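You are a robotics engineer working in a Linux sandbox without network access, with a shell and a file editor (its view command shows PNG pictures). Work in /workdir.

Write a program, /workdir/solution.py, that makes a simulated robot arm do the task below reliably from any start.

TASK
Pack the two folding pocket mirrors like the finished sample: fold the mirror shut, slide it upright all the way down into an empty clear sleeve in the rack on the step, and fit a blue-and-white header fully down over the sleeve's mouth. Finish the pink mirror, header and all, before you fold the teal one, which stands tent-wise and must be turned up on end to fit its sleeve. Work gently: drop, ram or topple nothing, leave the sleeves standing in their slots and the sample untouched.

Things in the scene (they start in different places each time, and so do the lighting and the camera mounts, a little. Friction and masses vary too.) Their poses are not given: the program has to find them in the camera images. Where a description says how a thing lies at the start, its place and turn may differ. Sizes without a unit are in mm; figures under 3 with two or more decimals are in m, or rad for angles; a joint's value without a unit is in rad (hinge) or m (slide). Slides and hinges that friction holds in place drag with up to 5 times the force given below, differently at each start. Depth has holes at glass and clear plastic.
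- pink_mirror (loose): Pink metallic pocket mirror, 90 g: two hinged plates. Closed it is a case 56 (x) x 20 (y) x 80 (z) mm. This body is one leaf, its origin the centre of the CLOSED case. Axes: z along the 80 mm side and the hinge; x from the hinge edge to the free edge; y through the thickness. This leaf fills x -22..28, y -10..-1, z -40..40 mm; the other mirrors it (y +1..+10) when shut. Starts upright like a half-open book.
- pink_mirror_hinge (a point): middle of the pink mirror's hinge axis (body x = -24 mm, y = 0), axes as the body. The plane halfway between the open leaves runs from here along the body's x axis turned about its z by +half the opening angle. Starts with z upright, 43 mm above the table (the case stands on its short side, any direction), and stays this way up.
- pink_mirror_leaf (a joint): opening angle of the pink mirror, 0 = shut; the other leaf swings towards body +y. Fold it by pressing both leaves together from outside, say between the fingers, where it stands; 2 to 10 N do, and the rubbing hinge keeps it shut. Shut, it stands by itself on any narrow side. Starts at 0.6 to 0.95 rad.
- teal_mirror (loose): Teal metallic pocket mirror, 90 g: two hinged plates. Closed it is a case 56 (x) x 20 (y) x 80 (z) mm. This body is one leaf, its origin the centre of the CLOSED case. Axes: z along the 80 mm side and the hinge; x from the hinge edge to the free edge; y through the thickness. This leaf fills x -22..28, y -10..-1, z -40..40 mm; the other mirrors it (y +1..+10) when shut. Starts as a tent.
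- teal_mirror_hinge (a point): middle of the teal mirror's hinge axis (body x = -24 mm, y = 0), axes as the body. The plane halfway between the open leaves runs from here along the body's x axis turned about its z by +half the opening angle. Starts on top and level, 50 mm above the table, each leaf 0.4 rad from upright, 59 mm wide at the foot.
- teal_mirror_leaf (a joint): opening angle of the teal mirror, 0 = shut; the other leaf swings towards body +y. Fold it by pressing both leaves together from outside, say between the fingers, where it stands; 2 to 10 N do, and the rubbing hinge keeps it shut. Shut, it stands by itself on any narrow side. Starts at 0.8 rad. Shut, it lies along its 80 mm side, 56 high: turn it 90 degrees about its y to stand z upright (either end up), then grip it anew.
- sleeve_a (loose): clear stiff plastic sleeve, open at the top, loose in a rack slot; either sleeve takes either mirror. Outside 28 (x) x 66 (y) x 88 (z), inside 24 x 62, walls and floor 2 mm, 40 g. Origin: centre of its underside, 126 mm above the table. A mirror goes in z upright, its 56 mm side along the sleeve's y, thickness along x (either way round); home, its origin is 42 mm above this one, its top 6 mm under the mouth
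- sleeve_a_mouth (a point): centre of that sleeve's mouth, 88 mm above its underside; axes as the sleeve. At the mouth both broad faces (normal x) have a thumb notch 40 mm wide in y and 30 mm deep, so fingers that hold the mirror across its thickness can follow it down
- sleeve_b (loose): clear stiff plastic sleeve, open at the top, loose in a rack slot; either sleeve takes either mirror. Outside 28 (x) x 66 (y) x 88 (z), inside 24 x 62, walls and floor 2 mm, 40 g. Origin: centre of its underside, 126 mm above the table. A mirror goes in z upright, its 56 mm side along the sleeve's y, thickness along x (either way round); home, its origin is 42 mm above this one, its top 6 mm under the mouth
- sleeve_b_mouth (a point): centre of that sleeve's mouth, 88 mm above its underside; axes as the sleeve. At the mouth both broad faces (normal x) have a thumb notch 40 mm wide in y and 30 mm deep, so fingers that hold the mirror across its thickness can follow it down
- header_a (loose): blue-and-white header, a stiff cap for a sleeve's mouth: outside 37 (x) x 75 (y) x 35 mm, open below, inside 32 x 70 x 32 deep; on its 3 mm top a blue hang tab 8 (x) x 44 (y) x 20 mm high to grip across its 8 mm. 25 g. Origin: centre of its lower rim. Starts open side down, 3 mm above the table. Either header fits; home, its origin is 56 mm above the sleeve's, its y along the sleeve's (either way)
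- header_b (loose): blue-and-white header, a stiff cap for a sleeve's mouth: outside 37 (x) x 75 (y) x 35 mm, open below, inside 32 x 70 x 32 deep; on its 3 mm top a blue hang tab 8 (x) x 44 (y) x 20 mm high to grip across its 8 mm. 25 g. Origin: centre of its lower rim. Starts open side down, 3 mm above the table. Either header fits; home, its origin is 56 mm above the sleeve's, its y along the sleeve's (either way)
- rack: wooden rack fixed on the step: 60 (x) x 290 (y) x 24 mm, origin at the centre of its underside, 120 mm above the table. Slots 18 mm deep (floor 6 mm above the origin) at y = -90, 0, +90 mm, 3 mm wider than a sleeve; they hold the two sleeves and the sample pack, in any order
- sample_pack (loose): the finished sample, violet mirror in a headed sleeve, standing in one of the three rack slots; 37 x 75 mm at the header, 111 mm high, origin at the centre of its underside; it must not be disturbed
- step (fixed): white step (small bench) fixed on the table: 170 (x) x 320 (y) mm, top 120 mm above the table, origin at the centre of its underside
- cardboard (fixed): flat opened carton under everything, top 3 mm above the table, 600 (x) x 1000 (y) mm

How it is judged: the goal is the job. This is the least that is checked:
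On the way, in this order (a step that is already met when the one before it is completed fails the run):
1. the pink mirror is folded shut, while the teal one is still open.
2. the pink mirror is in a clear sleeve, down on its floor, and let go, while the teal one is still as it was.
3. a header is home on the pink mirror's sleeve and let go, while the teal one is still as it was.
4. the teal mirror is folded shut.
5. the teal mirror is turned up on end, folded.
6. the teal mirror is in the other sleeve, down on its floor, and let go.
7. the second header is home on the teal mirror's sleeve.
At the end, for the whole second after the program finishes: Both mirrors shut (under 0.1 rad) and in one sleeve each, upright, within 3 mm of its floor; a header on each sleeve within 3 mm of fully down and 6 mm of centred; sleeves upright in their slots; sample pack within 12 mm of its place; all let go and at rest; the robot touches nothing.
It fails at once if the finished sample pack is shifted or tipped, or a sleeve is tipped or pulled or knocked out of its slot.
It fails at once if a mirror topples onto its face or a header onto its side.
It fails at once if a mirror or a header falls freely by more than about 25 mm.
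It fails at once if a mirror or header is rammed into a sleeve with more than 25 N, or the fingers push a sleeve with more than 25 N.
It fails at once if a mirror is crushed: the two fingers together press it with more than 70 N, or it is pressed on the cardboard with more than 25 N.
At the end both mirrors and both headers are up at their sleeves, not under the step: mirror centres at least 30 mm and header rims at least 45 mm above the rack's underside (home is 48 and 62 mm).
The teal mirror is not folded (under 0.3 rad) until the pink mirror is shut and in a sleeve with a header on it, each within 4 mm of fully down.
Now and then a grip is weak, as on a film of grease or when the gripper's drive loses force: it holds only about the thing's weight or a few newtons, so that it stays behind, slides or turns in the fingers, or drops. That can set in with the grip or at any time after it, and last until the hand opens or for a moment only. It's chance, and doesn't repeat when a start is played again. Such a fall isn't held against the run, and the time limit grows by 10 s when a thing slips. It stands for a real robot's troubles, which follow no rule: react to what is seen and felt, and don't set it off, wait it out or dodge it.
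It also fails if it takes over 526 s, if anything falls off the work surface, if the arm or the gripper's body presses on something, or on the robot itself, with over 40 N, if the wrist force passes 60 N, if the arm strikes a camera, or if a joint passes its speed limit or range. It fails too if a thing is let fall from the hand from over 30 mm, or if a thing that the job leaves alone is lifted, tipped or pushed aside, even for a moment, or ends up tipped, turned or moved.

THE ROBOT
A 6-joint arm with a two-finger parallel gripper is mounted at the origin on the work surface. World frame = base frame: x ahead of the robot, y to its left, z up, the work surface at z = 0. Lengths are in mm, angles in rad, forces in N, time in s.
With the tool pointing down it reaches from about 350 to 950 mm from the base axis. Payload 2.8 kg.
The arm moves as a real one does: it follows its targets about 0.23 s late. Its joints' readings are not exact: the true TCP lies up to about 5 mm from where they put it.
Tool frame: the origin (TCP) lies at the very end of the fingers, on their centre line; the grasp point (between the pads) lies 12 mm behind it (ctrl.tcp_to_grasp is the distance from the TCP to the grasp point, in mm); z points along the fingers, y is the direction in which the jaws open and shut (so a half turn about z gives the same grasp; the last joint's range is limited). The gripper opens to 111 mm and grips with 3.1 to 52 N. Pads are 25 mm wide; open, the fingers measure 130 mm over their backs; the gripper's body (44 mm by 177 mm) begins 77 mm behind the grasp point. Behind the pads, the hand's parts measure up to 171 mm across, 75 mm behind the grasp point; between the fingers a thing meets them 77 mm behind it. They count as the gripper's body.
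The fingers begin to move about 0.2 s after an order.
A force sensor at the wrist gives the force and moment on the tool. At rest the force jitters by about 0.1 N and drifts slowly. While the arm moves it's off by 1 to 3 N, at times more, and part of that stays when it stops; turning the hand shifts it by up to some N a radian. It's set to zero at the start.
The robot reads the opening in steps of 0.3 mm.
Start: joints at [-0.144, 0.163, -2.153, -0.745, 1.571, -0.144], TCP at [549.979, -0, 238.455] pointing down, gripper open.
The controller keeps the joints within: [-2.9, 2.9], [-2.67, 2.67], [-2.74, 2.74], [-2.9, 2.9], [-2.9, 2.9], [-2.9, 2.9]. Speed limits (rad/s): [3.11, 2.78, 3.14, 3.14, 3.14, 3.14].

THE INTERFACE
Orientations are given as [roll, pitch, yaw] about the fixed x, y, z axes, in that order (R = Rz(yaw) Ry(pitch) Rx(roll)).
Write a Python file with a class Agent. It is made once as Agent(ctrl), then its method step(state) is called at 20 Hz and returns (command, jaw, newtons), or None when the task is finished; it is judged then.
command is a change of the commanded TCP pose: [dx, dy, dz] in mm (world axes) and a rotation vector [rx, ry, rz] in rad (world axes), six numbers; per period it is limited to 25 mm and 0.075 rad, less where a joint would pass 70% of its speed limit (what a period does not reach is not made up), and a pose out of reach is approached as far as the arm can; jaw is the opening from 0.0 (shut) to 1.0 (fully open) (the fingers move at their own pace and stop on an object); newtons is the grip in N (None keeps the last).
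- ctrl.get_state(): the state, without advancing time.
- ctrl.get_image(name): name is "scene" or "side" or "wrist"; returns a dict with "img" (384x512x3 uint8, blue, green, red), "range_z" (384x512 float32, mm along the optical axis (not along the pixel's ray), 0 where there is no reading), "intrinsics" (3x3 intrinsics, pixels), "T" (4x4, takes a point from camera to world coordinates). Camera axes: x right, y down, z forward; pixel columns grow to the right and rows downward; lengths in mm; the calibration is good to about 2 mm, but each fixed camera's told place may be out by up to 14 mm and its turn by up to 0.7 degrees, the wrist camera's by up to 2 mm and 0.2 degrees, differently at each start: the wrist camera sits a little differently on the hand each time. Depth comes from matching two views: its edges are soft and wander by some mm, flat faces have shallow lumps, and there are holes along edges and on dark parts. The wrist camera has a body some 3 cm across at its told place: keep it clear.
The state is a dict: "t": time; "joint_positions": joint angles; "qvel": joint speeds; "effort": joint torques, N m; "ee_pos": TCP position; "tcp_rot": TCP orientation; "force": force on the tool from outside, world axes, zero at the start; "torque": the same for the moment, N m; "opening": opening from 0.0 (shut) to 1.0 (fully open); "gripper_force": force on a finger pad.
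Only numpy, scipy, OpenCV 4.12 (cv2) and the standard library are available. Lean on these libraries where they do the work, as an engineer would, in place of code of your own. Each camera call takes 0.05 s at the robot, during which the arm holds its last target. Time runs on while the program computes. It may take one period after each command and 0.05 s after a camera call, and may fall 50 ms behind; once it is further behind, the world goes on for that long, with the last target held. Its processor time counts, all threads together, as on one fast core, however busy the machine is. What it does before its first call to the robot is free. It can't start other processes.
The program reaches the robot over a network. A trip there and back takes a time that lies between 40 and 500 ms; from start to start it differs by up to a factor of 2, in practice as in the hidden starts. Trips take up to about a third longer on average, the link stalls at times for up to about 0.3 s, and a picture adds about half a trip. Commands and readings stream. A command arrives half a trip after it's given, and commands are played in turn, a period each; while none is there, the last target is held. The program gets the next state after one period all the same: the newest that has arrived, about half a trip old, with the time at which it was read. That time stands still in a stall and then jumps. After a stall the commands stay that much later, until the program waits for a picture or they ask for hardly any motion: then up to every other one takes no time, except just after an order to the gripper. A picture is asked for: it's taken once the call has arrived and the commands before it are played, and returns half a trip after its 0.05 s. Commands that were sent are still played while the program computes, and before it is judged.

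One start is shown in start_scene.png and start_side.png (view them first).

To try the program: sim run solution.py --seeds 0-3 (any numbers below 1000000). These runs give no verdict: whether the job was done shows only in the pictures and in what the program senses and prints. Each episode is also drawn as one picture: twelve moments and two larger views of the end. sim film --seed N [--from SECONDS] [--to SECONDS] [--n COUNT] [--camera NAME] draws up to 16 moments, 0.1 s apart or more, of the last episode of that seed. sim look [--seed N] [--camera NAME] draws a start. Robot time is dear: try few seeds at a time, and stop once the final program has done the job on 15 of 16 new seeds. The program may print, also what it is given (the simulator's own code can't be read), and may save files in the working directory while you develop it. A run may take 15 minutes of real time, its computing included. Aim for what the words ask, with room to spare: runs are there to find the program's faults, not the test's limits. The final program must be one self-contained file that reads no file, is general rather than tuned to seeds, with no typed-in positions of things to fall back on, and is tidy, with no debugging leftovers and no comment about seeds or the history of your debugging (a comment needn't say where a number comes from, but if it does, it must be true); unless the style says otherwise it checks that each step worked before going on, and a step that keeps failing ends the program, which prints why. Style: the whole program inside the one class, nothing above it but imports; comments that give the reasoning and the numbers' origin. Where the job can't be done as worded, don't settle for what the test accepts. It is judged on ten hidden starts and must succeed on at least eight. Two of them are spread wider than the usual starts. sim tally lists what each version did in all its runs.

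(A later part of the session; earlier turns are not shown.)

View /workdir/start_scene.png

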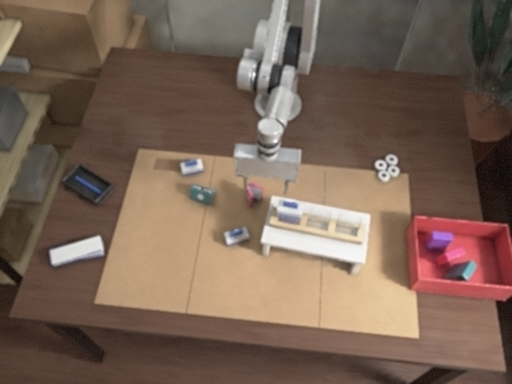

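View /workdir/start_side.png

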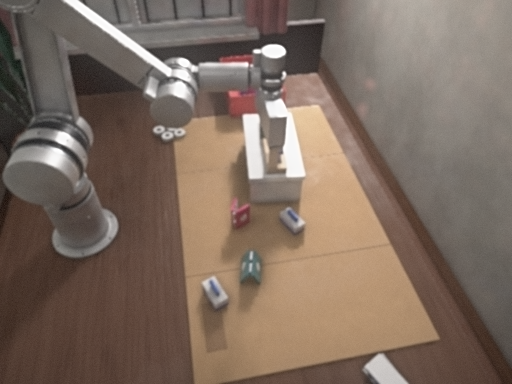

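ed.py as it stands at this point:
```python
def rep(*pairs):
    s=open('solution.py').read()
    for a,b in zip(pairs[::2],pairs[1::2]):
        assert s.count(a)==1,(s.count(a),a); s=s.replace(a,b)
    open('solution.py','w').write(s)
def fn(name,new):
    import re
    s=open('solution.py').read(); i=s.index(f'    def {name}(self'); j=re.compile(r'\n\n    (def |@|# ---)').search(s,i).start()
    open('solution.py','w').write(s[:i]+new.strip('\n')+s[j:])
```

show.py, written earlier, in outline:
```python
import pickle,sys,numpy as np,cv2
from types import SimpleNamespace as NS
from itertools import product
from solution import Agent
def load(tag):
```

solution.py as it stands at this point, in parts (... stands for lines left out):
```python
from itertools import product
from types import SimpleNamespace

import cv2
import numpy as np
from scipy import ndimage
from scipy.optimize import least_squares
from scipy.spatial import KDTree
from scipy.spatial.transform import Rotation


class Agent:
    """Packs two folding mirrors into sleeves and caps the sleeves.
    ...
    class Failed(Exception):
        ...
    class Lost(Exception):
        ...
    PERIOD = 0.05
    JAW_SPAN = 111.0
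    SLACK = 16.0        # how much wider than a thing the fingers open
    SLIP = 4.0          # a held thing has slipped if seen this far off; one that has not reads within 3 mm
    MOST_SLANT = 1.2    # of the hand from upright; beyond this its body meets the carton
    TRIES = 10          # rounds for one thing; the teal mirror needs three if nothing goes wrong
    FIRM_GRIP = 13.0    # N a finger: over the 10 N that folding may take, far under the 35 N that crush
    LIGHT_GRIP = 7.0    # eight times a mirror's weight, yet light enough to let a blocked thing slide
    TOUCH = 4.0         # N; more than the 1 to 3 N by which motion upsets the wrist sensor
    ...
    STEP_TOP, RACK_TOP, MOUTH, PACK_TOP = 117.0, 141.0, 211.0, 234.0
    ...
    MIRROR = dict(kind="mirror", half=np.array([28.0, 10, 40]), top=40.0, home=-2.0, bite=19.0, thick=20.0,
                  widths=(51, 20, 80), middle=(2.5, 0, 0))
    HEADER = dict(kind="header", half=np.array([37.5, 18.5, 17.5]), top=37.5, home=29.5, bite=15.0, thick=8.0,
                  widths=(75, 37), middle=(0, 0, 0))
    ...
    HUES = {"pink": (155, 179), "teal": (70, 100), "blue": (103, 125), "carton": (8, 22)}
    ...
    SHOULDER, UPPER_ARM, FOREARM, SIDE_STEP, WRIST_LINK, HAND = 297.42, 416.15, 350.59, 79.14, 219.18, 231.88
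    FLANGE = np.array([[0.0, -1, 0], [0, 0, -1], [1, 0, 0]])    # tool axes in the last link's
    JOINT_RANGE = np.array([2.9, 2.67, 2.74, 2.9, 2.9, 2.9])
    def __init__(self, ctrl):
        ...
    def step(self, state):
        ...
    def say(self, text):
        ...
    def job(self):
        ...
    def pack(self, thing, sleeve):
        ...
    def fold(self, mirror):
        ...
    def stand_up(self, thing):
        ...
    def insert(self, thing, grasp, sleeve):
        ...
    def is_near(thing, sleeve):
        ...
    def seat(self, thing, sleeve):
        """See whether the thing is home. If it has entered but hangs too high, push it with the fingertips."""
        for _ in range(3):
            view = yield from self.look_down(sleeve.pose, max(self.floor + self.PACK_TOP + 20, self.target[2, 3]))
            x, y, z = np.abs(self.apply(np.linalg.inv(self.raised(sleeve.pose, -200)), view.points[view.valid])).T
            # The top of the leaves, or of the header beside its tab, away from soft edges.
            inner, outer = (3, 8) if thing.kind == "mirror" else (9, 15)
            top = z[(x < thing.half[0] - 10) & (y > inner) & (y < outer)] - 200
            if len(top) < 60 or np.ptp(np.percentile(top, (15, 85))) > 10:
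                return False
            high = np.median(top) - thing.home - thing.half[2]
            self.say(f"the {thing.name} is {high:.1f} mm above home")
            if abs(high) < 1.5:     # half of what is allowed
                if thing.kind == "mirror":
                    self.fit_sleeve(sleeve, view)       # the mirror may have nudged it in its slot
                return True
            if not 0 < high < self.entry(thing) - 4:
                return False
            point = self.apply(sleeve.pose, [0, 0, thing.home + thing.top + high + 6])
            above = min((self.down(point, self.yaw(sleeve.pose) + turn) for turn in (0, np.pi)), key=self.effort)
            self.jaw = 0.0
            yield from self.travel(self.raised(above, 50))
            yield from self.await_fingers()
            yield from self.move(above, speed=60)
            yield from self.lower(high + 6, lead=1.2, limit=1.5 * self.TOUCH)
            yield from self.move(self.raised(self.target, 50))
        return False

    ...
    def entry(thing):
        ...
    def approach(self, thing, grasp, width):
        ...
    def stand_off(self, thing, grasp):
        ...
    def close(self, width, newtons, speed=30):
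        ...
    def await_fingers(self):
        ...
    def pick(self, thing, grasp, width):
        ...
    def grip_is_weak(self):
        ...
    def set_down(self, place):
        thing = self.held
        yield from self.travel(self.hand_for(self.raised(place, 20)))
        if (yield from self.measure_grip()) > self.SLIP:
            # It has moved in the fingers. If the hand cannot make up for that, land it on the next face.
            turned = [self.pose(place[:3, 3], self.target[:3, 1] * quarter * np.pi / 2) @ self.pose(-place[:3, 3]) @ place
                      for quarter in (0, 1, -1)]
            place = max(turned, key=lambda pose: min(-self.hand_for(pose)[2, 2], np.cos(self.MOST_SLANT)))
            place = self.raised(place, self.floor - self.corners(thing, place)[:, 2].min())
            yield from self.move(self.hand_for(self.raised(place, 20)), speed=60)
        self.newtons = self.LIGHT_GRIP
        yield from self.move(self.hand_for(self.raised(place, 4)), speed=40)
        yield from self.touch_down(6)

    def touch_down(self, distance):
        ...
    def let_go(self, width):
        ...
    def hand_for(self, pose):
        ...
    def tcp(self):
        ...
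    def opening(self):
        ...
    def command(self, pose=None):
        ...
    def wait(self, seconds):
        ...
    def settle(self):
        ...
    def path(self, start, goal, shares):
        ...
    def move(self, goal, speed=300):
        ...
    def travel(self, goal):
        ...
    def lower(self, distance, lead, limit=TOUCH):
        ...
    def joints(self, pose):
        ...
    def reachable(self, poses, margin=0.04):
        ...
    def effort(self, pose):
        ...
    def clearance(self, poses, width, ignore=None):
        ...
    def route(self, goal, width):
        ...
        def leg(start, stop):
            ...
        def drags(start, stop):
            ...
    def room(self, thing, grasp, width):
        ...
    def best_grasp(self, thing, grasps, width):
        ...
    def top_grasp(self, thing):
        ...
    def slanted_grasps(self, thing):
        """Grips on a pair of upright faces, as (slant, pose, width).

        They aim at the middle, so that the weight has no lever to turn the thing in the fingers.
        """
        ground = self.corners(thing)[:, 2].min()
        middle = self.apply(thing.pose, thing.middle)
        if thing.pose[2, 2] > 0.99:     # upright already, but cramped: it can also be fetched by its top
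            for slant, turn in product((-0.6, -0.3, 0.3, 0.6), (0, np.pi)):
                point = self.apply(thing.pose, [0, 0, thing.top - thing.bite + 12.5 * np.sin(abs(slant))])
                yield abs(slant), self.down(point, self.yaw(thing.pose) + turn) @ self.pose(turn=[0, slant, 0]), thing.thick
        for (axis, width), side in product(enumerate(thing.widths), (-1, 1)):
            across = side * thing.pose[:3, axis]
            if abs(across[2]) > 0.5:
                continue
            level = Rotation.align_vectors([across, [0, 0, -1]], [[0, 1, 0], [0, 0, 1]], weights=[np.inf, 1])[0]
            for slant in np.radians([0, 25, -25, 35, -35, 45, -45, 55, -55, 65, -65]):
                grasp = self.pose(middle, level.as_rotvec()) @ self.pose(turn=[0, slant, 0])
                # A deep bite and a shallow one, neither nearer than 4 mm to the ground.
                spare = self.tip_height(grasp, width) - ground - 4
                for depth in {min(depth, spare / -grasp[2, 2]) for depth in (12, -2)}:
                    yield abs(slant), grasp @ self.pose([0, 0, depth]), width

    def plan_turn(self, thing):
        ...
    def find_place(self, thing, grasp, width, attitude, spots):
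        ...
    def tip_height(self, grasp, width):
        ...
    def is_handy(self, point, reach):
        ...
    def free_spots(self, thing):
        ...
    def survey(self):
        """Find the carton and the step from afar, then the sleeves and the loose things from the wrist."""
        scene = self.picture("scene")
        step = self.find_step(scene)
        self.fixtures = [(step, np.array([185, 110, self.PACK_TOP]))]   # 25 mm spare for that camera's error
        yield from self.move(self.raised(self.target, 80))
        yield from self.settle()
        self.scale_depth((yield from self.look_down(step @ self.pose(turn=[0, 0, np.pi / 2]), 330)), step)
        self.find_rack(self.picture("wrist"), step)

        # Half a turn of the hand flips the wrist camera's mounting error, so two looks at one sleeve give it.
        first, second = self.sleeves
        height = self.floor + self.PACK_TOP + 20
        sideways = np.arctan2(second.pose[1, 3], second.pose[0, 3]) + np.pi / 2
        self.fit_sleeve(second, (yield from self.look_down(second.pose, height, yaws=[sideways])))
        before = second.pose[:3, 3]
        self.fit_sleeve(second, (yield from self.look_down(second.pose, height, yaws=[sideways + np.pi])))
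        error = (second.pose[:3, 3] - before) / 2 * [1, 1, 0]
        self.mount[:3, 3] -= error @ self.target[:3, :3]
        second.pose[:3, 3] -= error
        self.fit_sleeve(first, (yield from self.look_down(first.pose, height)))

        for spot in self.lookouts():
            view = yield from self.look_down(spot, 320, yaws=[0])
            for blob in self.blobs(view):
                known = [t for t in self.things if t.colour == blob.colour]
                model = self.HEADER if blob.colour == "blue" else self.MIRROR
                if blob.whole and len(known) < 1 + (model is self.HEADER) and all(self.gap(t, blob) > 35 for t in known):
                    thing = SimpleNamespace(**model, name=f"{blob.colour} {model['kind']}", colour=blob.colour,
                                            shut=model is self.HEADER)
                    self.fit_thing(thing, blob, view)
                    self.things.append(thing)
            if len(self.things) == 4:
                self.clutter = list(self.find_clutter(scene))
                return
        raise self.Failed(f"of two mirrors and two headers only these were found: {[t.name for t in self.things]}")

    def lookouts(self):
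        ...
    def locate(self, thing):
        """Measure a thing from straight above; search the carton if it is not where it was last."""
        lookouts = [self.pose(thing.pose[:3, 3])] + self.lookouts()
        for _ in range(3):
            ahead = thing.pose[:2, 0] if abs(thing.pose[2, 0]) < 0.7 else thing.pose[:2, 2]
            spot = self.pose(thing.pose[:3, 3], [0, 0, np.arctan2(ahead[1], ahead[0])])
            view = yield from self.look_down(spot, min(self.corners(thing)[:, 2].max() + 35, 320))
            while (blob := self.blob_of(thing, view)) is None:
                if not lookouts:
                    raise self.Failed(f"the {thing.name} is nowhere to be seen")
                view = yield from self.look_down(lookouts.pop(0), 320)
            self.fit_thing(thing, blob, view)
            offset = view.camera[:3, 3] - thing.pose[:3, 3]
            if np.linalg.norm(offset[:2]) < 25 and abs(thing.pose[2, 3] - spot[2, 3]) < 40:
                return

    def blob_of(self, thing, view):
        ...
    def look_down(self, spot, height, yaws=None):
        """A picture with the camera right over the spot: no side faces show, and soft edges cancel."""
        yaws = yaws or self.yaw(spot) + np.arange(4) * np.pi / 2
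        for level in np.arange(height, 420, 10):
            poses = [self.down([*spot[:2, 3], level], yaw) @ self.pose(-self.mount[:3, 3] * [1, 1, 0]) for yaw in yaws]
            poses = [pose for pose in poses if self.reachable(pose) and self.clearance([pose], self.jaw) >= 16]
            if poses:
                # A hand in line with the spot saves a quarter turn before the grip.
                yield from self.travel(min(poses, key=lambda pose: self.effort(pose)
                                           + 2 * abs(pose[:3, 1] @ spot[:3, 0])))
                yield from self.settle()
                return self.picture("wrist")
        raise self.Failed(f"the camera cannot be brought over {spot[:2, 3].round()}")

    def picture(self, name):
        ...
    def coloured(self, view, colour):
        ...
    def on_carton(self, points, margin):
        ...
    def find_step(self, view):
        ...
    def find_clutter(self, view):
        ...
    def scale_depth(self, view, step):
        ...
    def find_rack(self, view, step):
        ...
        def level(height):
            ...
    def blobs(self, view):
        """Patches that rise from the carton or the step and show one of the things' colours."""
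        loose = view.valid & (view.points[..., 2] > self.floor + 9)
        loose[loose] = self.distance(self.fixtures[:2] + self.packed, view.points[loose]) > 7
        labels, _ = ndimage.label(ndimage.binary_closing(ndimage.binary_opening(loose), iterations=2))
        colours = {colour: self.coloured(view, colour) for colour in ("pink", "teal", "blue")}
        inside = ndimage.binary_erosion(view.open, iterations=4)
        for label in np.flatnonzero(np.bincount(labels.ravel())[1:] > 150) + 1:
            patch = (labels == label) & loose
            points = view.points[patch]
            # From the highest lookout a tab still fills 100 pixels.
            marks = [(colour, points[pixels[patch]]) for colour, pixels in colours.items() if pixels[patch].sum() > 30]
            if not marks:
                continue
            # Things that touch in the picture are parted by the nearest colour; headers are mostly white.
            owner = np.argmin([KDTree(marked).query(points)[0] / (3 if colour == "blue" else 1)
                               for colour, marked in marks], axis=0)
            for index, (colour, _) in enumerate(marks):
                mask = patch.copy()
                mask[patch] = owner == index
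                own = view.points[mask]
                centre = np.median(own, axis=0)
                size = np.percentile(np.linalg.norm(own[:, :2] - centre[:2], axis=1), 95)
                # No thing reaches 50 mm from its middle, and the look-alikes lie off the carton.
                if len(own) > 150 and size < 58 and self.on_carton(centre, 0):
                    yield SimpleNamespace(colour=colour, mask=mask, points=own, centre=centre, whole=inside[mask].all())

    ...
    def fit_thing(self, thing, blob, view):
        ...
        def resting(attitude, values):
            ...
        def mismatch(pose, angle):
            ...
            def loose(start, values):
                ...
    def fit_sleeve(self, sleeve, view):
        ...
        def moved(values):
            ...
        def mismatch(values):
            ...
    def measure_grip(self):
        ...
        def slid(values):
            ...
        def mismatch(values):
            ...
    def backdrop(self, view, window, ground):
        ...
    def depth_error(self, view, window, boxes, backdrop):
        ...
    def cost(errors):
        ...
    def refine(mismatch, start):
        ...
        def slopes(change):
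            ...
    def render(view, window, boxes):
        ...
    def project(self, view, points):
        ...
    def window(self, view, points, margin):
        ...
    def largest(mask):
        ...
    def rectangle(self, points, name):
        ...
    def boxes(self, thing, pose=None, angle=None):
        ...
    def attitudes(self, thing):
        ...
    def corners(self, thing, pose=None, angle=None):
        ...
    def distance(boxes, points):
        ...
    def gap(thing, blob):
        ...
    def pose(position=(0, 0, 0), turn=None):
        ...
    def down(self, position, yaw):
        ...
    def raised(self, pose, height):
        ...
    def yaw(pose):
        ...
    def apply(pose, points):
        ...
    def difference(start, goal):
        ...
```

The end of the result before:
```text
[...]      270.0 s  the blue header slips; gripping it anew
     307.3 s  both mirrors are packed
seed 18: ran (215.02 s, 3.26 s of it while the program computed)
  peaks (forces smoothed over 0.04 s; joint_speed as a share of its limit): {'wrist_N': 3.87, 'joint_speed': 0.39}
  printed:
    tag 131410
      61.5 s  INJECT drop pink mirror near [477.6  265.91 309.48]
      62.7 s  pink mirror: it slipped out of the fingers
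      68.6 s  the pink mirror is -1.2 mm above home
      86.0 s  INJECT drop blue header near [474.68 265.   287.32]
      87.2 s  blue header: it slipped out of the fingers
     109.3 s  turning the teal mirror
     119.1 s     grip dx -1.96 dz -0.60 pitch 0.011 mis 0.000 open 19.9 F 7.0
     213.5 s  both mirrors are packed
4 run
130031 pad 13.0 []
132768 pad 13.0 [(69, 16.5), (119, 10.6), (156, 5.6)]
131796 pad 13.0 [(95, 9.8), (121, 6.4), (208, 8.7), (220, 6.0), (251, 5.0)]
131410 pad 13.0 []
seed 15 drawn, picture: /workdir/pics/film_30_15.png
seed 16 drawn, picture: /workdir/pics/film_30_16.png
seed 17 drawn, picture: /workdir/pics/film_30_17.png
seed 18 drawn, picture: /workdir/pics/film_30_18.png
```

```bash
cd /workdir; python3 -c "
import numpy as np;np.set_printoptions(precision=1,suppress=True,linewidth=170)
L=np.load('d/132768_log.npy');t=L[:,0];print(L[(t>67.8)&(t<70.6)][::2][:,[0,1,2,3,4,5,6,7,8,9,10,11,12]])"; sim film --seed 16 --from 67 --to 92 --n 16 --camera side;  sim film --seed 16 --from 68 --to 70.5 --n 12 --camera wrist; grep -E "home" o.txt
```

View /workdir/pics/film_30_18.png

```text
[[ 68.4 653.9 267.5  82.2 653.9 267.5  86.2   0.2   0.3   0.1  37.5   0.   96. ]
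 [ 68.5 653.9 267.5  82.2 653.9 267.5  96.3   0.1   0.3  -0.   37.5   0.   96. ]
 [ 68.5 653.9 267.5  82.2 653.9 267.5 110.1   0.1   0.3   0.1  37.5   0.   96. ]
 [ 68.7 653.9 267.5  82.2 653.9 267.5 125.1   0.2   0.4   0.   37.5   0.   96. ]
 [ 68.8 653.9 267.5  82.2 653.9 267.5 138.9   0.1   0.3   0.   37.5   0.   96. ]
 [ 68.8 654.  267.5  82.2 653.9 267.5 149.    0.2   0.3   0.   37.5   0.   96. ]
 [ 69.  653.3 267.3  83.  653.9 267.5 153.    0.8   0.2  -0.1  45.2   0.   96. ]
 [ 69.1 651.5 266.8  91.  653.9 268.  153.    0.8   0.5  -1.1  57.9   0.   96. ]
 [ 69.2 650.9 266.6 103.8 653.7 269.4 153.    0.2  -1.5  -0.7  69.1   0.   96. ]
 [ 69.3 652.5 266.9 121.4 653.4 271.6 153.   14.2   0.5  -8.4  82.1   6.3  96. ]
 [ 69.4 653.4 267.3 136.4 653.  274.5 153.    0.    0.   -0.8  93.6   0.   96. ]
 [ 69.5 653.8 267.4 144.8 652.5 278.  153.    0.6   1.    1.6  95.7   0.   96. ]
 [ 69.6 654.  267.5 150.1 651.9 282.1 153.    0.5   0.4  -0.2  95.9   0.   96. ]
 [ 69.7 653.7 267.7 150.9 651.3 286.5 153.    0.7  -0.1   0.2  95.9   0.   96. ]
 [ 69.8 653.2 269.3 151.1 650.7 291.4 153.    0.    0.6  -0.   95.9   0.   96. ]
 [ 69.9 652.9 271.8 152.  650.  296.4 153.    0.8   0.4   0.   95.9   0.   96. ]
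 [ 70.  652.8 274.4 153.2 649.3 301.6 153.    0.5   0.9  -0.5  95.9   0.   96. ]
 [ 70.1 652.8 278.1 155.6 648.6 306.8 153.   -0.7   0.3  -1.   95.9   0.   96. ]
 [ 70.2 652.8 281.5 157.8 647.9 312.  153.   -0.2   0.1  -0.3  95.9   0.   96. ]
 [ 70.3 652.5 286.2 158.9 647.2 317.1 153.    0.1   0.4   0.3  95.9   0.   96. ]
 [ 70.4 651.9 290.7 158.6 646.5 321.9 153.   -0.4  -0.3  -1.3  95.9   0.   96. ]
 [ 70.5 651.2 295.5 158.4 645.9 326.4 153.    0.3  -0.1   0.4  95.9   0.   96. ]
 [ 70.6 650.6 299.7 158.4 645.4 330.4 153.   -0.5  -1.5   0.7  95.9   0.   96. ]]
picture: /workdir/pics/part_1_16.png
picture: /workdir/pics/part_2_16.png
     162.6 s  the pink mirror is 0.1 mm above home
     216.9 s  the blue header is 0.2 mm above home
     294.6 s  the teal mirror is 0.2 mm above home
     329.7 s  the blue header is 0.1 mm above home
     157.1 s  the pink mirror is 0.0 mm above home
     180.2 s  the blue header is -0.0 mm above home
     255.9 s  the teal mirror is 0.2 mm above home
     307.3 s  the blue header is 0.1 mm above home
      68.6 s  the pink mirror is -1.2 mm above home
      92.7 s  the blue header is 0.1 mm above home
     173.7 s  the teal mirror is 0.2 mm above home
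     213.5 s  the blue header is 0.2 mm above home
```

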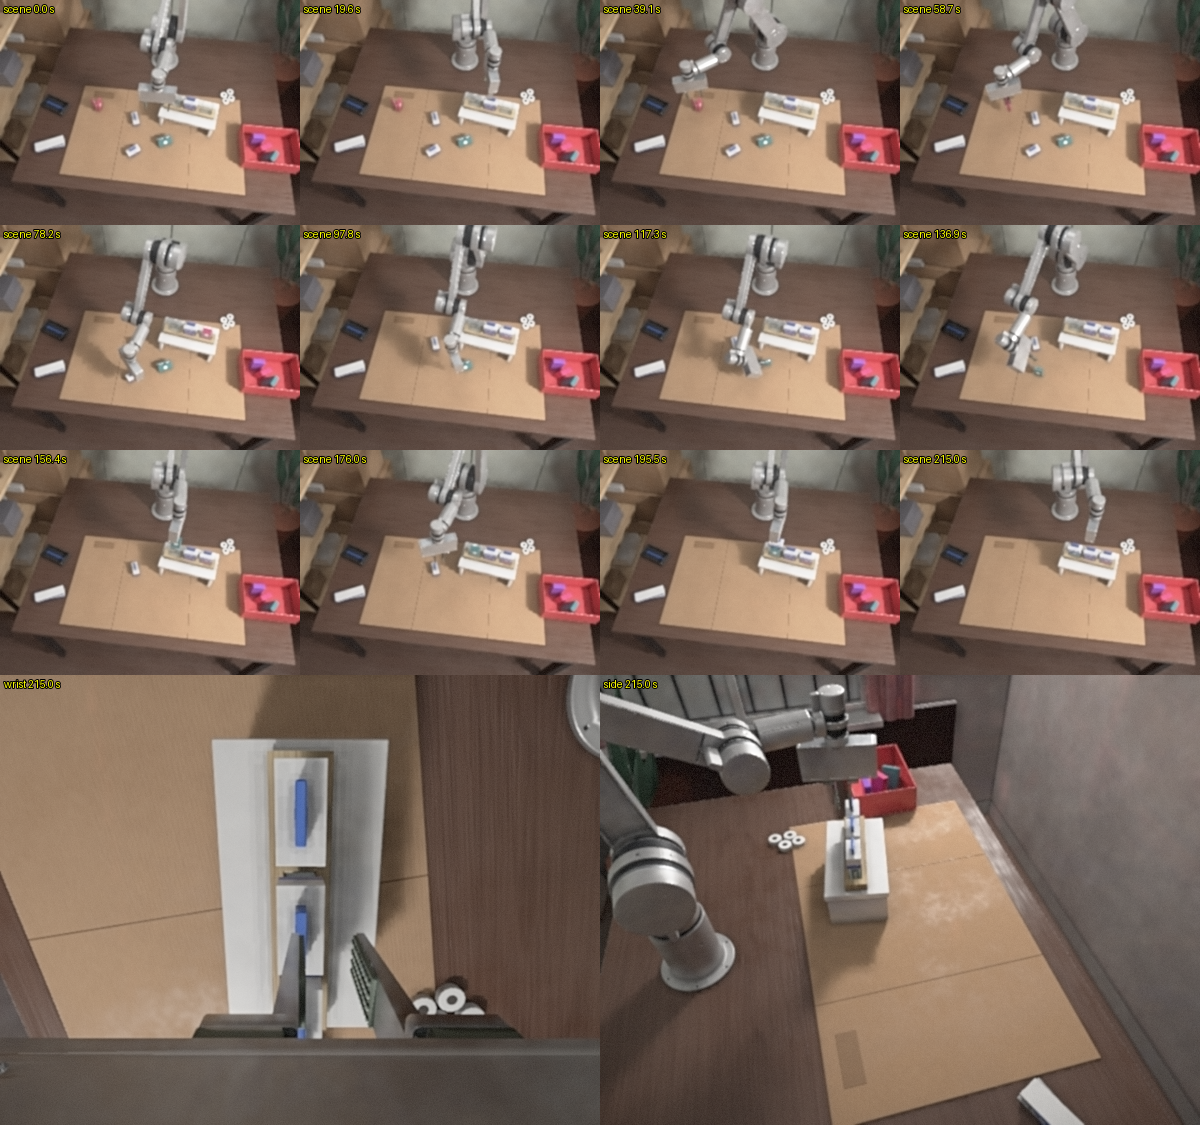

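```bash
cd /workdir; python3 - <<'E'
from ed import *
rep('''            poses = [pose for pose in poses if self.reachable(pose) and self.clearance([pose], self.jaw) >= 16]
''','''            # The fingers may be set to any width before the hand has left.
            poses = [pose for pose in poses if self.reachable(pose)
                     and all(self.clearance([pose], width) >= 16 for width in np.linspace(0, self.JAW_SPAN, 3))]
''','''            if abs(high) < 1.5:     # half of what is allowed
''','''            if -3 < high < 1.5:     # half of what is allowed; much lower, it is something else that is seen
''','''            view = yield from self.look_down(spot, min(self.corners(thing)[:, 2].max() + 35, 320))
''','''            top = max(self.corners(thing)[:, 2].max(), self.floor + 80)     # however it turns out to stand
            view = yield from self.look_down(spot, min(top + 30, 320))
''','''            for index, (colour, _) in enumerate(marks):
''','''            names = [colour for colour, _ in marks]
            blue = owner == len(names) - 1
            if names[-1] == "blue" and self.radius(points[blue]) >= self.MOST_RADIUS:   # both headers
                owner[blue] += kmeans2(points[blue], 2, minit="++", seed=0)[1]
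                names.append("blue")
            for index, colour in enumerate(names):
''','''                centre = np.median(own, axis=0)
                size = np.percentile(np.linalg.norm(own[:, :2] - centre[:2], axis=1), 95)
                # No thing reaches 50 mm from its middle, and the look-alikes lie off the carton.
                if len(own) > 150 and size < 58 and self.on_carton(centre, 0):
                    yield SimpleNamespace(colour=colour, mask=mask, points=own, centre=centre, whole=inside[mask].all())
''','''                if len(own) < 150 or self.radius(own) >= self.MOST_RADIUS:
                    continue
                centre = np.median(own, axis=0)
                if self.on_carton(centre, 0):   # the look-alikes lie off the carton
                    yield SimpleNamespace(colour=colour, mask=mask, points=own, centre=centre, whole=inside[mask].all())

    @staticmethod
    def radius(points):
        return np.percentile(np.linalg.norm(points[:, :2] - np.median(points[:, :2], axis=0), axis=1), 95)
''','kmeans2(points[blue], 2, minit="++", seed=0)[1]','kmeans2(points[blue], ends)[1]',
'''   # both headers
''','''   # both headers
                ends = self.apply(self.rectangle(points[blue], "pair of headers"), [(-40, 0, 0), (40, 0, 0)])
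''',
'from scipy.optimize','from scipy.cluster.vq import kmeans2\nfrom scipy.optimize',
'''    TRIES =''','''    MOST_RADIUS = 58.0  # of one thing's points about their median; no corner is 50 mm from a thing's middle
    TRIES =''',
'''            turned = [self.pose(place[:3, 3], self.target[:3, 1] * quarter * np.pi / 2) @ self.pose(-place[:3, 3]) @ place
                      for quarter in (0, 1, -1)]''','''            turned = [self.pose(place[:3, 3], self.target[:3, 1] * turn) @ self.pose(-place[:3, 3]) @ place
                      for turn in (0, np.pi / 2, -np.pi / 2)]''',
'''                yield abs(slant), self.down(point, self.yaw(thing.pose) + turn) @ self.pose(turn=[0, slant, 0]), thing.thick
''','''                grasp = self.down(point, self.yaw(thing.pose) + turn) @ self.pose(turn=[0, slant, 0])
                yield abs(slant), grasp, thing.thick
''','''                if blob.whole and len(known) < 1 + (model is self.HEADER) and all(self.gap(t, blob) > 35 for t in known):
''','''                wanted = len(known) < (2 if model is self.HEADER else 1)
                if wanted and blob.whole and all(self.gap(t, blob) > 35 for t in known):
''')
E
cat > syn.py <<'E'
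from show import *
import glob
r=next(r for r in load(glob.glob('d/1*.pk')[0][2:-3]) if r['kind']=='thing');v=r['view'];A.floor=r['floor'];A.fixtures=r['fix'];A.carton=r['carton'];A.packed=r['packed']
for y1,y2 in((0,0),(0,1.57),(.5,-.4),(.45,.45)):
    T=[NS(**A.HEADER,name='h',angle=0,pose=A.pose([x,-330,A.floor+17.5],[0,0,y])) for x,y in((540,y1),(624,y2))];w=np.s_[:,:]
    d=np.minimum(A.render(v,w,sum([A.boxes(t) for t in T],[])),A.backdrop(v,w,A.floor));v.depth=cv2.GaussianBlur(d,(0,0),1.2);v.points=v.camera[:3,3]+v.rays*v.depth[...,None];v.valid=v.open
    v.hsv[:]=(0,0,150);v.hsv[np.isfinite(A.render(v,w,[A.boxes(t)[0] for t in T]))]=(112,100,150)
    for b in A.blobs(v):t=NS(**A.HEADER,name='h');A.fit_thing(t,b,v);print(y1,y2,t.pose[:3,3],round(A.yaw(t.pose),2))
E
python3 syn.py; python3 mock.py 200 0 | tail -4; awk 'length>120{print FILENAME": "FNR}' solution.py; sed -n 1,420p solution.py
```

```text
0 0 [ 623.92 -330.03   23.74] 0.0
0 0 [ 540.06 -330.     23.74] 3.14
0 1.57 [ 624.09 -329.99   23.74] 1.57
0 1.57 [ 540.04 -329.99   23.74] 3.14
0.5 -0.4 [ 540.1  -329.99   23.74] -2.64
0.5 -0.4 [ 623.95 -330.02   23.74] 2.74
0.45 0.45 [ 540.11 -329.98   23.74] 0.45
0.45 0.45 [ 623.99 -329.97   23.74] 0.45
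200 200 [  0 192   8] 1.61
from itertools import product
from types import SimpleNamespace

import cv2
import numpy as np
from scipy import ndimage
from scipy.cluster.vq import kmeans2
from scipy.optimize import least_squares
from scipy.spatial import KDTree
from scipy.spatial.transform import Rotation


class Agent:
    """Packs two folding mirrors into sleeves and caps the sleeves.

    The job is one generator that yields a command each period. It works in rounds: look at a thing
    from above, do what its state calls for (fold it, stand it up, put it in), look again. So each
    step is checked by the next look, and a thing that slipped is simply taken from where it lies.

    Poses are 4x4 matrices in mm. Mirrors, headers and sleeves all get the same axes here: z up when
    packed, x along the rack, y through the thickness, origin in the middle of the main body.
    Sizes are those of the task description unless a comment says otherwise.
    """

    class Failed(Exception):
        """The job cannot go on."""

    class Lost(Exception):
        """The fingers have no hold on the thing."""

    PERIOD = 0.05
    JAW_SPAN = 111.0
    SLACK = 16.0        # how much wider than a thing the fingers open
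    SLIP = 4.0          # a held thing has slipped if seen this far off; one that has not reads within 3 mm
    MOST_SLANT = 1.2    # of the hand from upright; beyond this its body meets the carton
    MOST_RADIUS = 58.0  # of one thing's points about their median; no corner is 50 mm from a thing's middle
    TRIES = 10          # rounds for one thing; the teal mirror needs three if nothing goes wrong
    FIRM_GRIP = 13.0    # N a finger: over the 10 N that folding may take, far under the 35 N that crush
    LIGHT_GRIP = 7.0    # eight times a mirror's weight, yet light enough to let a blocked thing slide
    TOUCH = 4.0         # N; more than the 1 to 3 N by which motion upsets the wrist sensor

    # Heights above the carton, which itself lies 3 mm above the table.
    STEP_TOP, RACK_TOP, MOUTH, PACK_TOP = 117.0, 141.0, 211.0, 234.0

    # half: half sizes of the main body. top: highest point. home: origin over the sleeve's when packed.
    # bite: how far the fingertips reach down from the top. A packed mirror's top is 24 mm above the
    # bottom of the thumb notch and a header's tab is 20 mm high, so 5 mm are spare in both.
    # thick: width between the fingers in that grip.
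    # widths, middle: the same for other grips, by axis, and their centre. Across a mirror's x the pads
    # pass the hinge's barrel and were measured to stop at 51 mm, on the leaves.
    MIRROR = dict(kind="mirror", half=np.array([28.0, 10, 40]), top=40.0, home=-2.0, bite=19.0, thick=20.0,
                  widths=(51, 20, 80), middle=(2.5, 0, 0))
    HEADER = dict(kind="header", half=np.array([37.5, 18.5, 17.5]), top=37.5, home=29.5, bite=15.0, thick=8.0,
                  widths=(75, 37), middle=(0, 0, 0))

    # OpenCV hue ranges about the hues seen in the wrist pictures; the carton is at 14.
    HUES = {"pink": (155, 179), "teal": (70, 100), "blue": (103, 125), "carton": (8, 22)}

    # The arm's lengths, fitted to its joint and TCP readings.
    SHOULDER, UPPER_ARM, FOREARM, SIDE_STEP, WRIST_LINK, HAND = 297.42, 416.15, 350.59, 79.14, 219.18, 231.88
    FLANGE = np.array([[0.0, -1, 0], [0, 0, -1], [1, 0, 0]])    # tool axes in the last link's
    JOINT_RANGE = np.array([2.9, 2.67, 2.74, 2.9, 2.9, 2.9])

    def __init__(self, ctrl):
        self.ctrl = ctrl
        self.state = ctrl.get_state()
        self.target = self.tcp()        # sum of all commands so far
        self.jaw, self.newtons = self.JAW_SPAN, self.LIGHT_GRIP
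        self.mount = np.linalg.inv(self.tcp()) @ ctrl.get_image("wrist")["T"]   # camera on the hand
        self.depth_scale = 1.0
        self.floor = 3.0                # the carton's height as the arm reckons it
        self.carton = None              # its middle
        self.fixtures = []              # boxes round the step, the rack and the row of sleeves
        self.packed = []                # boxes round what is in the rack already
        self.clutter = []               # boxes round whatever else stands about
        self.things, self.sleeves = [], []
        self.held = self.grip = None    # the thing in the hand, and its pose in the tool frame
        self.held_width = 0.0
        self.commands = self.job()

    def step(self, state):
        self.state = state
        return next(self.commands, None)

    def say(self, text):
        print(f"{self.state['t']:6.1f} s  {text}")

    # ------------------------------------------------------------------ the job

    def job(self):
        try:
            yield from self.survey()
            for colour, sleeve in zip(("pink", "teal"), self.sleeves):
                yield from self.pack(next(t for t in self.things if t.colour == colour), sleeve)
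                yield from self.pack(next(t for t in self.things if t.colour == "blue"), sleeve)
            self.say("both mirrors are packed")
        except self.Failed as why:
            self.say(f"giving up: {why}")

    def pack(self, thing, sleeve):
        """Bring a mirror into the sleeve, or a header onto it, from however it lies."""
        for _ in range(self.TRIES):
            yield from self.locate(thing)
            try:
                if abs(thing.pose[2, 1]) < 0.6 and (thing.angle > 0.2 or not thing.shut):
                    yield from self.fold(thing)
                elif (grasp := self.top_grasp(thing)) is None:
                    yield from self.stand_up(thing)
                else:
                    yield from self.insert(thing, grasp, sleeve)
            except self.Lost as why:
                self.say(f"{thing.name}: {why}")
                yield from self.let_go(max(self.opening(), thing.thick) + self.SLACK)
            if self.is_near(thing, sleeve) and (yield from self.seat(thing, sleeve)):
                self.things = [t for t in self.things if t is not thing]
                self.packed += self.boxes(thing, sleeve.pose @ self.pose([0, 0, thing.home]), 0)
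                return
        raise self.Failed(f"the {thing.name} is not home after {self.TRIES} rounds")

    def fold(self, mirror):
        """Squeeze the leaves together where the mirror stands."""
        self.say(f"folding the {mirror.name}, open by {mirror.angle:.2f} rad")
        pose = mirror.pose
        if abs(pose[2, 2]) > 0.7:
            # A book. With the pads 42 mm from the hinge the leaves' free edges land on the pads' faces,
            # so nothing wedges the mirror out. Half height keeps the hand's body above the step.
            point = self.apply(pose, [42 - 24, 0, 0]) + [0, 0, 2]
        else:
            # A tent. The fingertips press a third of the way up its sides, for a long lever.
            point = np.r_[pose[:2, 3], self.corners(mirror)[:, 2].min() + 16]
        width = 2 * (52 * np.sin(mirror.angle / 2) + 10) + 14
        # Only where it is cramped does the hand lean, move along a tent's ridge or grip higher.
        for rise, shift, slant in product((0, 10, 19), (0, 22, -22), (0, 0.3, -0.3, 0.6, -0.6)):
            hand = self.down(point + np.r_[shift * pose[:2, 2], rise], self.yaw(pose)) @ self.pose(turn=[0, slant, 0])
            grasps = [hand, hand @ self.pose(turn=[0, 0, np.pi])]
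            if (grasp := self.best_grasp(mirror, grasps, width)) is not None:
                break
        else:
            raise self.Failed(f"no room for the hand round the {mirror.name}")
        yield from self.approach(mirror, grasp, width)
        yield from self.close(mirror.thick, self.FIRM_GRIP, speed=20)
        mirror.shut = self.opening() < mirror.thick + 1     # the fingers tell this far better than a picture
        self.say(f"pressed to {self.opening():.1f} mm")
        yield from self.let_go(self.opening() + self.SLACK)

    def stand_up(self, thing):
        """Grip a thing on a slant, turn it about the jaws' axis and set it down in a free place."""
        self.say(f"turning the {thing.name}")
        grasp, width, place = self.plan_turn(thing)
        if (yield from self.pick(thing, grasp, width)):
            self.newtons = self.FIRM_GRIP   # only in the air: on the carton it would pass on any jolt of the arm
            yield from self.set_down(place)

    def insert(self, thing, grasp, sleeve):
        """Carry an upright thing to the sleeve and lower it home, or set it down again if it will not go."""
        self.say(f"taking the {thing.name} to its sleeve")
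        if not (yield from self.pick(thing, grasp, thing.thick)):
            return
        homes = [sleeve.pose @ self.pose([0, 0, thing.home], [0, 0, turn]) for turn in (0, np.pi)]
        home, entry = min(homes, key=lambda pose: self.effort(self.hand_for(pose))), self.entry(thing)

        # Come in from beside the rack, not along it over the sample, and over ground that is in easy reach.
        sides = [self.hand_for(home @ self.pose([0, side, entry + 30])) for side in (-140, 140)]
        sides = [side for side in sides if self.is_handy(side[:2, 3], 850) and self.clearance([side], self.jaw) > 20]
        if sides and not self.is_near(thing, sleeve):
            yield from self.travel(min(sides, key=lambda side: np.linalg.norm(side[:2, 3] - thing.pose[:2, 3])))

        # The play is at least 2 mm to each side, so offsets of that size leave no gap in the search.
        for dx, dy in ((0, 0), (0, 2), (0, -2), (2.5, 0), (-2.5, 0)):
            goal = home @ self.pose([dx, dy, 0])
            yield from self.travel(self.hand_for(self.raised(goal, entry + 30)))
            yield from self.measure_grip()
            tips = np.linalg.inv(self.grip)
            if abs(tips[0, 3]) > 5 or abs(tips[0, 2]) > 0.15 or thing.top - tips[2, 3] > thing.bite + 3.5:
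                break   # held like this, the fingers would foul the thumb notch
            yield from self.move(self.hand_for(self.raised(goal, entry + 3)), speed=60)
            if (yield from self.lower(7, lead=1.2)):
                if (yield from self.lower(entry - 7, lead=14)):
                    yield from self.lower(3.5, lead=1, limit=self.TOUCH / 2)
                yield from self.let_go(thing.thick + self.SLACK)
                return
            self.say(f"the {thing.name} met the sleeve's rim")
            yield from self.move(self.raised(self.target, 30), speed=60)
        self.say(f"setting the {thing.name} down for a new grip")
        place = self.find_place(thing, self.target, thing.thick, np.eye(4), self.free_spots(thing))
        if place is None:
            raise self.Failed(f"no place to set the {thing.name} down")
        yield from self.set_down(place)

    @staticmethod
    def is_near(thing, sleeve):
        return np.linalg.norm(thing.pose[:2, 3] - sleeve.pose[:2, 3]) < 60

    def seat(self, thing, sleeve):
        """See whether the thing is home. If it has entered but hangs too high, push it with the fingertips."""
        for _ in range(3):
            view = yield from self.look_down(sleeve.pose, max(self.floor + self.PACK_TOP + 20, self.target[2, 3]))
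            x, y, z = np.abs(self.apply(np.linalg.inv(self.raised(sleeve.pose, -200)), view.points[view.valid])).T
            # The top of the leaves, or of the header beside its tab, away from soft edges.
            inner, outer = (3, 8) if thing.kind == "mirror" else (9, 15)
            top = z[(x < thing.half[0] - 10) & (y > inner) & (y < outer)] - 200
            if len(top) < 60 or np.ptp(np.percentile(top, (15, 85))) > 10:
                return False
            high = np.median(top) - thing.home - thing.half[2]
            self.say(f"the {thing.name} is {high:.1f} mm above home")
            if -3 < high < 1.5:     # half of what is allowed; much lower, it is something else that is seen
                if thing.kind == "mirror":
                    self.fit_sleeve(sleeve, view)       # the mirror may have nudged it in its slot
                return True
            if not 0 < high < self.entry(thing) - 4:
                return False
            point = self.apply(sleeve.pose, [0, 0, thing.home + thing.top + high + 6])
            above = min((self.down(point, self.yaw(sleeve.pose) + turn) for turn in (0, np.pi)), key=self.effort)
            self.jaw = 0.0
            yield from self.travel(self.raised(above, 50))
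            yield from self.await_fingers()
            yield from self.move(above, speed=60)
            yield from self.lower(high + 6, lead=1.2, limit=1.5 * self.TOUCH)
            yield from self.move(self.raised(self.target, 50))
        return False

    @staticmethod
    def entry(thing):
        """The way down from meeting the sleeve's mouth, 44 mm above its middle, to home."""
        return 44 + thing.half[2] - thing.home

    # ------------------------------------------------------------------ handling

    def approach(self, thing, grasp, width):
        """Come in along the fingers, opened no wider than needed because neighbours stand close."""
        self.jaw = min(width, self.JAW_SPAN)
        yield from self.travel(self.stand_off(thing, grasp))
        yield from self.move(grasp, speed=90)
        yield from self.settle()

    def stand_off(self, thing, grasp):
        """The grasp drawn back along the fingers until their tips are 20 mm clear of the thing."""
        return grasp @ self.pose([0, 0, self.apply(np.linalg.inv(grasp), self.corners(thing))[:, 2].min() - 20])

    def close(self, width, newtons, speed=30):
        """Shut slowly (mm/s) until past the given width, so that the first finger knocks nothing over."""
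        self.newtons = newtons
        while self.jaw > max(width - 4, 0):
            self.jaw -= speed * self.PERIOD
            yield self.command()
        self.jaw = 0.0
        yield from self.await_fingers()

    def await_fingers(self):
        self.ctrl.get_image("wrist")    # returns only once all earlier commands have been played
        last = np.inf
        while abs(self.opening() - last) > 0.35:    # one step of the reading
            last = self.opening()
            yield from self.wait(0.35)  # the fingers start 0.2 s late

    def pick(self, thing, grasp, width):
        """Grip, lift and see that the thing came along. If not, it is let go again and False returned."""
        ground = self.corners(thing)[:, 2].min()
        yield from self.approach(thing, grasp, width + self.SLACK)
        yield from self.close(width, self.LIGHT_GRIP)
        if thing.kind == "mirror" and width == thing.thick:
            thing.shut = self.opening() < width + 1
        if abs(self.opening() - width) > 4 or not thing.shut:
            raise self.Lost(f"the fingers stopped at {self.opening():.1f} mm, not {width:.0f}")
        if self.grip_is_weak():
            raise self.Lost(f"the pads press with only {self.state['gripper_force']:.1f} N")

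        # The pads have centred the thing between them and turned it square to themselves.
        grip = np.linalg.inv(grasp) @ thing.pose
        square = Rotation.align_vectors([[0, 1, 0]], [grip[:3, :3] @ np.round(grip[1, :3])])[0]
        grip[:3, :3] = square.as_matrix() @ grip[:3, :3]
        grip[1, 3] -= self.apply(grip, thing.middle)[1]
        self.held, self.held_width, self.grip, thing.angle = thing, self.opening(), grip, 0

        # 10 mm is less than the bite: a thing that stays behind is still steadied by the fingers.
        yield from self.move(self.raised(self.target, 10), speed=60)
        if (yield from self.measure_grip()) < self.SLIP and not self.grip_is_weak():
            return True
        self.say(f"the {thing.name} slips; gripping it anew")
        yield from self.touch_down(self.corners(thing)[:, 2].min() - ground)
        return False

    def grip_is_weak(self):
        return self.state["gripper_force"] < 0.7 * self.newtons     # a sound grip reads just what was ordered

    def set_down(self, place):
        thing = self.held
        yield from self.travel(self.hand_for(self.raised(place, 20)))
        if (yield from self.measure_grip()) > self.SLIP:
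            # It has moved in the fingers. If the hand cannot make up for that, land it on the next face.
            turned = [self.pose(place[:3, 3], self.target[:3, 1] * turn) @ self.pose(-place[:3, 3]) @ place
                      for turn in (0, np.pi / 2, -np.pi / 2)]
            place = max(turned, key=lambda pose: min(-self.hand_for(pose)[2, 2], np.cos(self.MOST_SLANT)))
            place = self.raised(place, self.floor - self.corners(thing, place)[:, 2].min())
            yield from self.move(self.hand_for(self.raised(place, 20)), speed=60)
        self.newtons = self.LIGHT_GRIP
        yield from self.move(self.hand_for(self.raised(place, 4)), speed=40)
        yield from self.touch_down(6)

    def touch_down(self, distance):
        """End on the lightest touch. A false one does no harm, as only a few mm are left."""
        yield from self.lower(distance, lead=1, limit=self.TOUCH / 2)
        yield from self.let_go(self.held_width + self.SLACK)

    def let_go(self, width):
        """Open slowly and back out along the fingers."""
        self.held = None
        self.jaw = max(self.opening() - 2, 0)
        while self.jaw < min(width, self.JAW_SPAN):
            self.jaw += 1.5
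            yield self.command()
        yield from self.await_fingers()
        yield from self.move(self.target @ self.pose([0, 0, -70]), speed=150)

    def hand_for(self, pose):
        """The hand's pose that puts the held thing at the given one."""
        return pose @ np.linalg.inv(self.grip)

    # ------------------------------------------------------------------ motion

    def tcp(self):
        return self.pose(self.state["ee_pos"], Rotation.from_euler("xyz", self.state["tcp_rot"]).as_rotvec())

    def opening(self):
        return self.state["opening"] * self.JAW_SPAN

    def command(self, pose=None):
        """One period's command: go to the pose, or stay. Also keeps watch on the held thing."""
        if self.held is not None:
            if self.opening() < self.held_width - 4:
                raise self.Lost("it slipped out of the fingers")
            self.held.pose = self.tcp() @ self.grip
        change = np.zeros(6)
        if pose is not None:
            change, self.target = self.difference(self.target, pose), pose
        return change, float(np.clip(self.jaw / self.JAW_SPAN, 0, 1)), self.newtons

    def wait(self, seconds):
        end = self.state["t"] + seconds     # the readings' own clock, which stops when the link does
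        while self.state["t"] < end:
            yield self.command()

    def settle(self):
        """Wait until the arm has caught up. If it comes to rest elsewhere, count on from there."""
        end = self.state["t"] + 2.5     # twice the worst sum of trip, stall and the arm's lag
        while self.state["t"] < end:
            error = np.abs(self.difference(self.tcp(), self.target))
            if error[:3].max() < 0.25 and error[3:].max() < 0.002 and np.abs(self.state["qvel"]).max() < 0.01:
                return
            yield self.command()
        self.target = self.tcp()

    def path(self, start, goal, shares):
        """Poses along a straight line. The hand turns as the joints would, so never through a joint's stop."""
        shares = np.asarray(shares)[:, None]
        q = (1 - shares) * self.joints(start) + shares * self.joints(goal)
        turn = Rotation.from_euler("z", q[:, :1]) * Rotation.from_euler(
            "YZY", np.c_[q[:, 1] - q[:, 2] + q[:, 3], q[:, 4], -q[:, 5]])
        poses = np.tile(np.eye(4), (len(q), 1, 1))
        poses[:, :3, :3] = turn.as_matrix() @ self.FLANGE
        poses[:, :3, 3] = (1 - shares) * start[:3, 3] + shares * goal[:3, 3]
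        return poses

    def move(self, goal, speed=300):
        """One smooth stroke. It peaks at the speed (mm/s), 900 mm/s^2 and 1.2 rad/s, which keeps the joints
        under the 70% of their speed at which the controller would cut commands short."""
        if not self.reachable(goal, margin=0):
            raise self.Failed(f"{goal[:3, 3].round()} is out of reach")
        length, angle = np.linalg.norm(self.difference(self.target, goal).reshape(2, 3), axis=1)
        angle = max(angle, np.abs(self.joints(goal) - self.joints(self.target)).max())
        seconds = max(1.5 * length / speed, np.sqrt(6 * length / 900), 1.5 * angle / 1.2, np.sqrt(2 * angle))
        time = np.linspace(0, 1, int(seconds / self.PERIOD) + 2)[1:]
        for pose in self.path(self.target, goal, time * time * (3 - 2 * time)):
            yield self.command(pose)

    def travel(self, goal):
        stops = self.route(goal, self.jaw)
        if stops is None:
            raise self.Failed(f"no free path to {goal[:3, 3].round()}")
        for pose in stops:
            if not np.allclose(pose, self.target, atol=1e-4):
                yield from self.move(pose)

    def lower(self, distance, lead, limit=TOUCH):
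        """Go down by the distance and return True, or stop where something is felt and return False.

        The force is known up to a second late, so the target is never let more than `lead` mm ahead of the
        last reading. That bounds the push, measured at 5 to 17 N per mm, however slow the link is.
        """
        yield from self.settle()
        rest, end = self.state["force"][2], self.target[2, 3] - distance
        deadline = self.state["t"] + 4 + 2 * distance / lead
        while (height := self.state["ee_pos"][2]) > end + 0.4:
            if self.state["force"][2] - rest > limit or self.state["t"] > deadline:
                yield self.command(self.raised(self.target, height - self.target[2, 3] + 0.5))
                return False
            stride = min(self.target[2, 3] - max(end, height - lead), lead / 12)
            yield self.command(self.raised(self.target, -max(stride, 0)))
        return True

    # ------------------------------------------------------------------ planning

    def joints(self, pose):
        """Inverse kinematics of one pose or many, on the branch the arm starts in; NaN out of reach."""
        poses = np.reshape(pose, (-1, 4, 4))
        x, y, z = (poses[:, :3, 3] - self.HAND * poses[:, :3, 2]).T
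        radius = np.sqrt(np.maximum(x * x + y * y - self.SIDE_STEP ** 2, 1))
        base = np.arctan2(y, x) - np.arctan2(self.SIDE_STEP, radius)
        wrist = Rotation.from_euler("z", -base[:, None]) * Rotation.from_matrix(poses[:, :3, :3] @ self.FLANGE.T)
        pitch, bend, roll = wrist.as_euler("YZY").T
        out, up = radius - self.WRIST_LINK * np.sin(pitch), z - self.SHOULDER - self.WRIST_LINK * np.cos(pitch)
        a, b = self.UPPER_ARM, self.FOREARM
        with np.errstate(invalid="ignore"):
            elbow = np.arccos((out * out + up * up - a * a - b * b) / (2 * a * b))
        shoulder = np.arctan2(out, up) - np.arctan2(b * np.sin(elbow), a + b * np.cos(elbow))
        return np.c_[base, shoulder, -elbow, pitch - shoulder - elbow, bend, -roll].reshape(np.shape(pose)[:-2] + (6,))

    def reachable(self, poses, margin=0.04):
        """Every joint is the margin inside its range, and neither elbow nor wrist is nearly stretched."""
        q = self.joints(poses).reshape(-1, 6)
```

```bash
cd /workdir; python3 - <<'E'
from ed import *
rep('''            if (yield from self.lower(7, lead=1.2)):
                if (yield from self.lower(entry - 7, lead=14)):
                    yield from self.lower(3.5, lead=1, limit=self.TOUCH / 2)
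                yield from self.let_go(thing.thick + self.SLACK)
                return
            self.say(f"the {thing.name} met the sleeve's rim")
            yield from self.move(self.raised(self.target, 30), speed=60)
''','''            if (yield from self.slide_home(self.hand_for(goal)[2, 3], entry)):
                yield from self.touch_down(3.5)
                return
            self.say(f"the {thing.name} catches on the sleeve")
            yield from self.move(self.hand_for(self.raised(goal, entry + 30)), speed=40)
''','''    @staticmethod
    def is_near(''','''    def slide_home(self, height, entry):
        """Feel the way 4 mm past the rim, then go on to the hand's final height. False if something blocks."""
        if not (yield from self.lower(7, lead=1.2)):
            return False
        # A quick stroke can upset the sensor, and letting go early is a fall: so try once more, slowly.
        # A sixth of the way is about what either thing can slide in the fingers if it is really blocked.
        for lead in (entry / 6, 2):
            yield from self.lower(self.target[2, 3] - height, lead)
            if self.target[2, 3] - height < 6:
                return True
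        return False

    @staticmethod
    def is_near(''','''        # A sixth of the way is about what either thing can slide in the fingers if it is really blocked.
''','''        # For a header a sixth of the way is the 5 mm that the fingers can slide on its tab if it is blocked.
''')
E
python3 mock.py 40 0 | tail -3; md5sum solution.py; sim run solution.py --seeds 100-107 > f1.txt; grep -vE "folding|taking|pressed to 19|turning the teal|printed" f1.txt
```

```text
40 40 [ 0 37  3] 1.25
af9644a6d4ace12239e61ca563641471  solution.py
seed 100: ran (266.64 s, 3.36 s of it while the program computed)
  peaks (forces smoothed over 0.04 s; joint_speed as a share of its limit): {'wrist_N': 8.35, 'joint_speed': 0.39}
      76.8 s  the pink mirror is 0.0 mm above home
     128.5 s  the blue header is 0.1 mm above home
     204.6 s  the teal mirror is 0.1 mm above home
     213.9 s  blue header: the pads press with only 0.6 N
     265.1 s  the blue header is 0.0 mm above home
     265.1 s  both mirrors are packed
seed 101: ran (250.18 s, 3.42 s of it while the program computed)
  peaks (forces smoothed over 0.04 s; joint_speed as a share of its limit): {'wrist_N': 10.29, 'joint_speed': 0.39}
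      86.3 s  the pink mirror is -0.0 mm above home
     126.6 s  the blue header is 0.0 mm above home
     206.8 s  the teal mirror is 0.1 mm above home
     248.6 s  the blue header is 0.1 mm above home
     248.6 s  both mirrors are packed
seed 102: ran (273.53 s, 3.23 s of it while the program computed)
  peaks (forces smoothed over 0.04 s; joint_speed as a share of its limit): {'wrist_N': 11.21, 'joint_speed': 0.39}
      95.8 s  the pink mirror is 0.0 mm above home
     151.2 s  the blue header is 0.1 mm above home
     229.8 s  the teal mirror is 0.1 mm above home
     272.0 s  the blue header is -0.0 mm above home
     272.0 s  both mirrors are packed
seed 103: ran (46.53 s, 0.6 s of it while the program computed)
  peaks (forces smoothed over 0.04 s; joint_speed as a share of its limit): {'wrist_N': 1.0, 'joint_speed': 0.38}
      45.0 s  giving up: of two mirrors and two headers only these were found: ['blue header', 'teal mirror', 'pink mirror']
seed 104: ran (260.31 s, 3.48 s of it while the program computed)
  peaks (forces smoothed over 0.04 s; joint_speed as a share of its limit): {'wrist_N': 7.33, 'joint_speed': 0.4}
      93.7 s  the pink mirror is -0.1 mm above home
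     146.8 s  the blue header is 0.0 mm above home
     218.5 s  the teal mirror is 0.2 mm above home
     258.8 s  the blue header is 0.0 mm above home
     258.8 s  both mirrors are packed
seed 105: ran (275.04 s, 3.2 s of it while the program computed)
  peaks (forces smoothed over 0.04 s; joint_speed as a share of its limit): {'wrist_N': 8.27, 'joint_speed': 0.39}
      79.5 s  the pink mirror is -0.1 mm above home
     132.3 s  the blue header is 0.0 mm above home
     220.7 s  the teal mirror is 0.1 mm above home
     273.5 s  the blue header is 0.1 mm above home
     273.5 s  both mirrors are packed
seed 106: ran (258.04 s, 3.47 s of it while the program computed)
  peaks (forces smoothed over 0.04 s; joint_speed as a share of its limit): {'wrist_N': 8.65, 'joint_speed': 0.38}
      78.2 s  the pink mirror is 0.0 mm above home
     132.4 s  the blue header is -0.0 mm above home
     218.3 s  the teal mirror is 0.3 mm above home
     256.5 s  the blue header is 0.1 mm above home
     256.5 s  both mirrors are packed
seed 107: ran (250.42 s, 3.13 s of it while the program computed)
  peaks (forces smoothed over 0.04 s; joint_speed as a share of its limit): {'wrist_N': 9.28, 'joint_speed': 0.38}
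      77.9 s  the pink mirror is -0.1 mm above home
     127.0 s  the blue header is 0.2 mm above home
     193.2 s  the teal mirror is 0.1 mm above home
     249.0 s  the blue header is 0.1 mm above home
     249.0 s  both mirrors are packed
seed 100 drawn, picture: /workdir/pics/film_38_100.png
seed 101 drawn, picture: /workdir/pics/film_38_101.png
seed 102 drawn, picture: /workdir/pics/film_38_102.png
seed 103 drawn, picture: /workdir/pics/film_38_103.png
seed 104 drawn, picture: /workdir/pics/film_38_104.png
seed 105 drawn, picture: /workdir/pics/film_38_105.png
seed 106 drawn, picture: /workdir/pics/film_38_106.png
seed 107 drawn, picture: /workdir/pics/film_38_107.png
8 run
```

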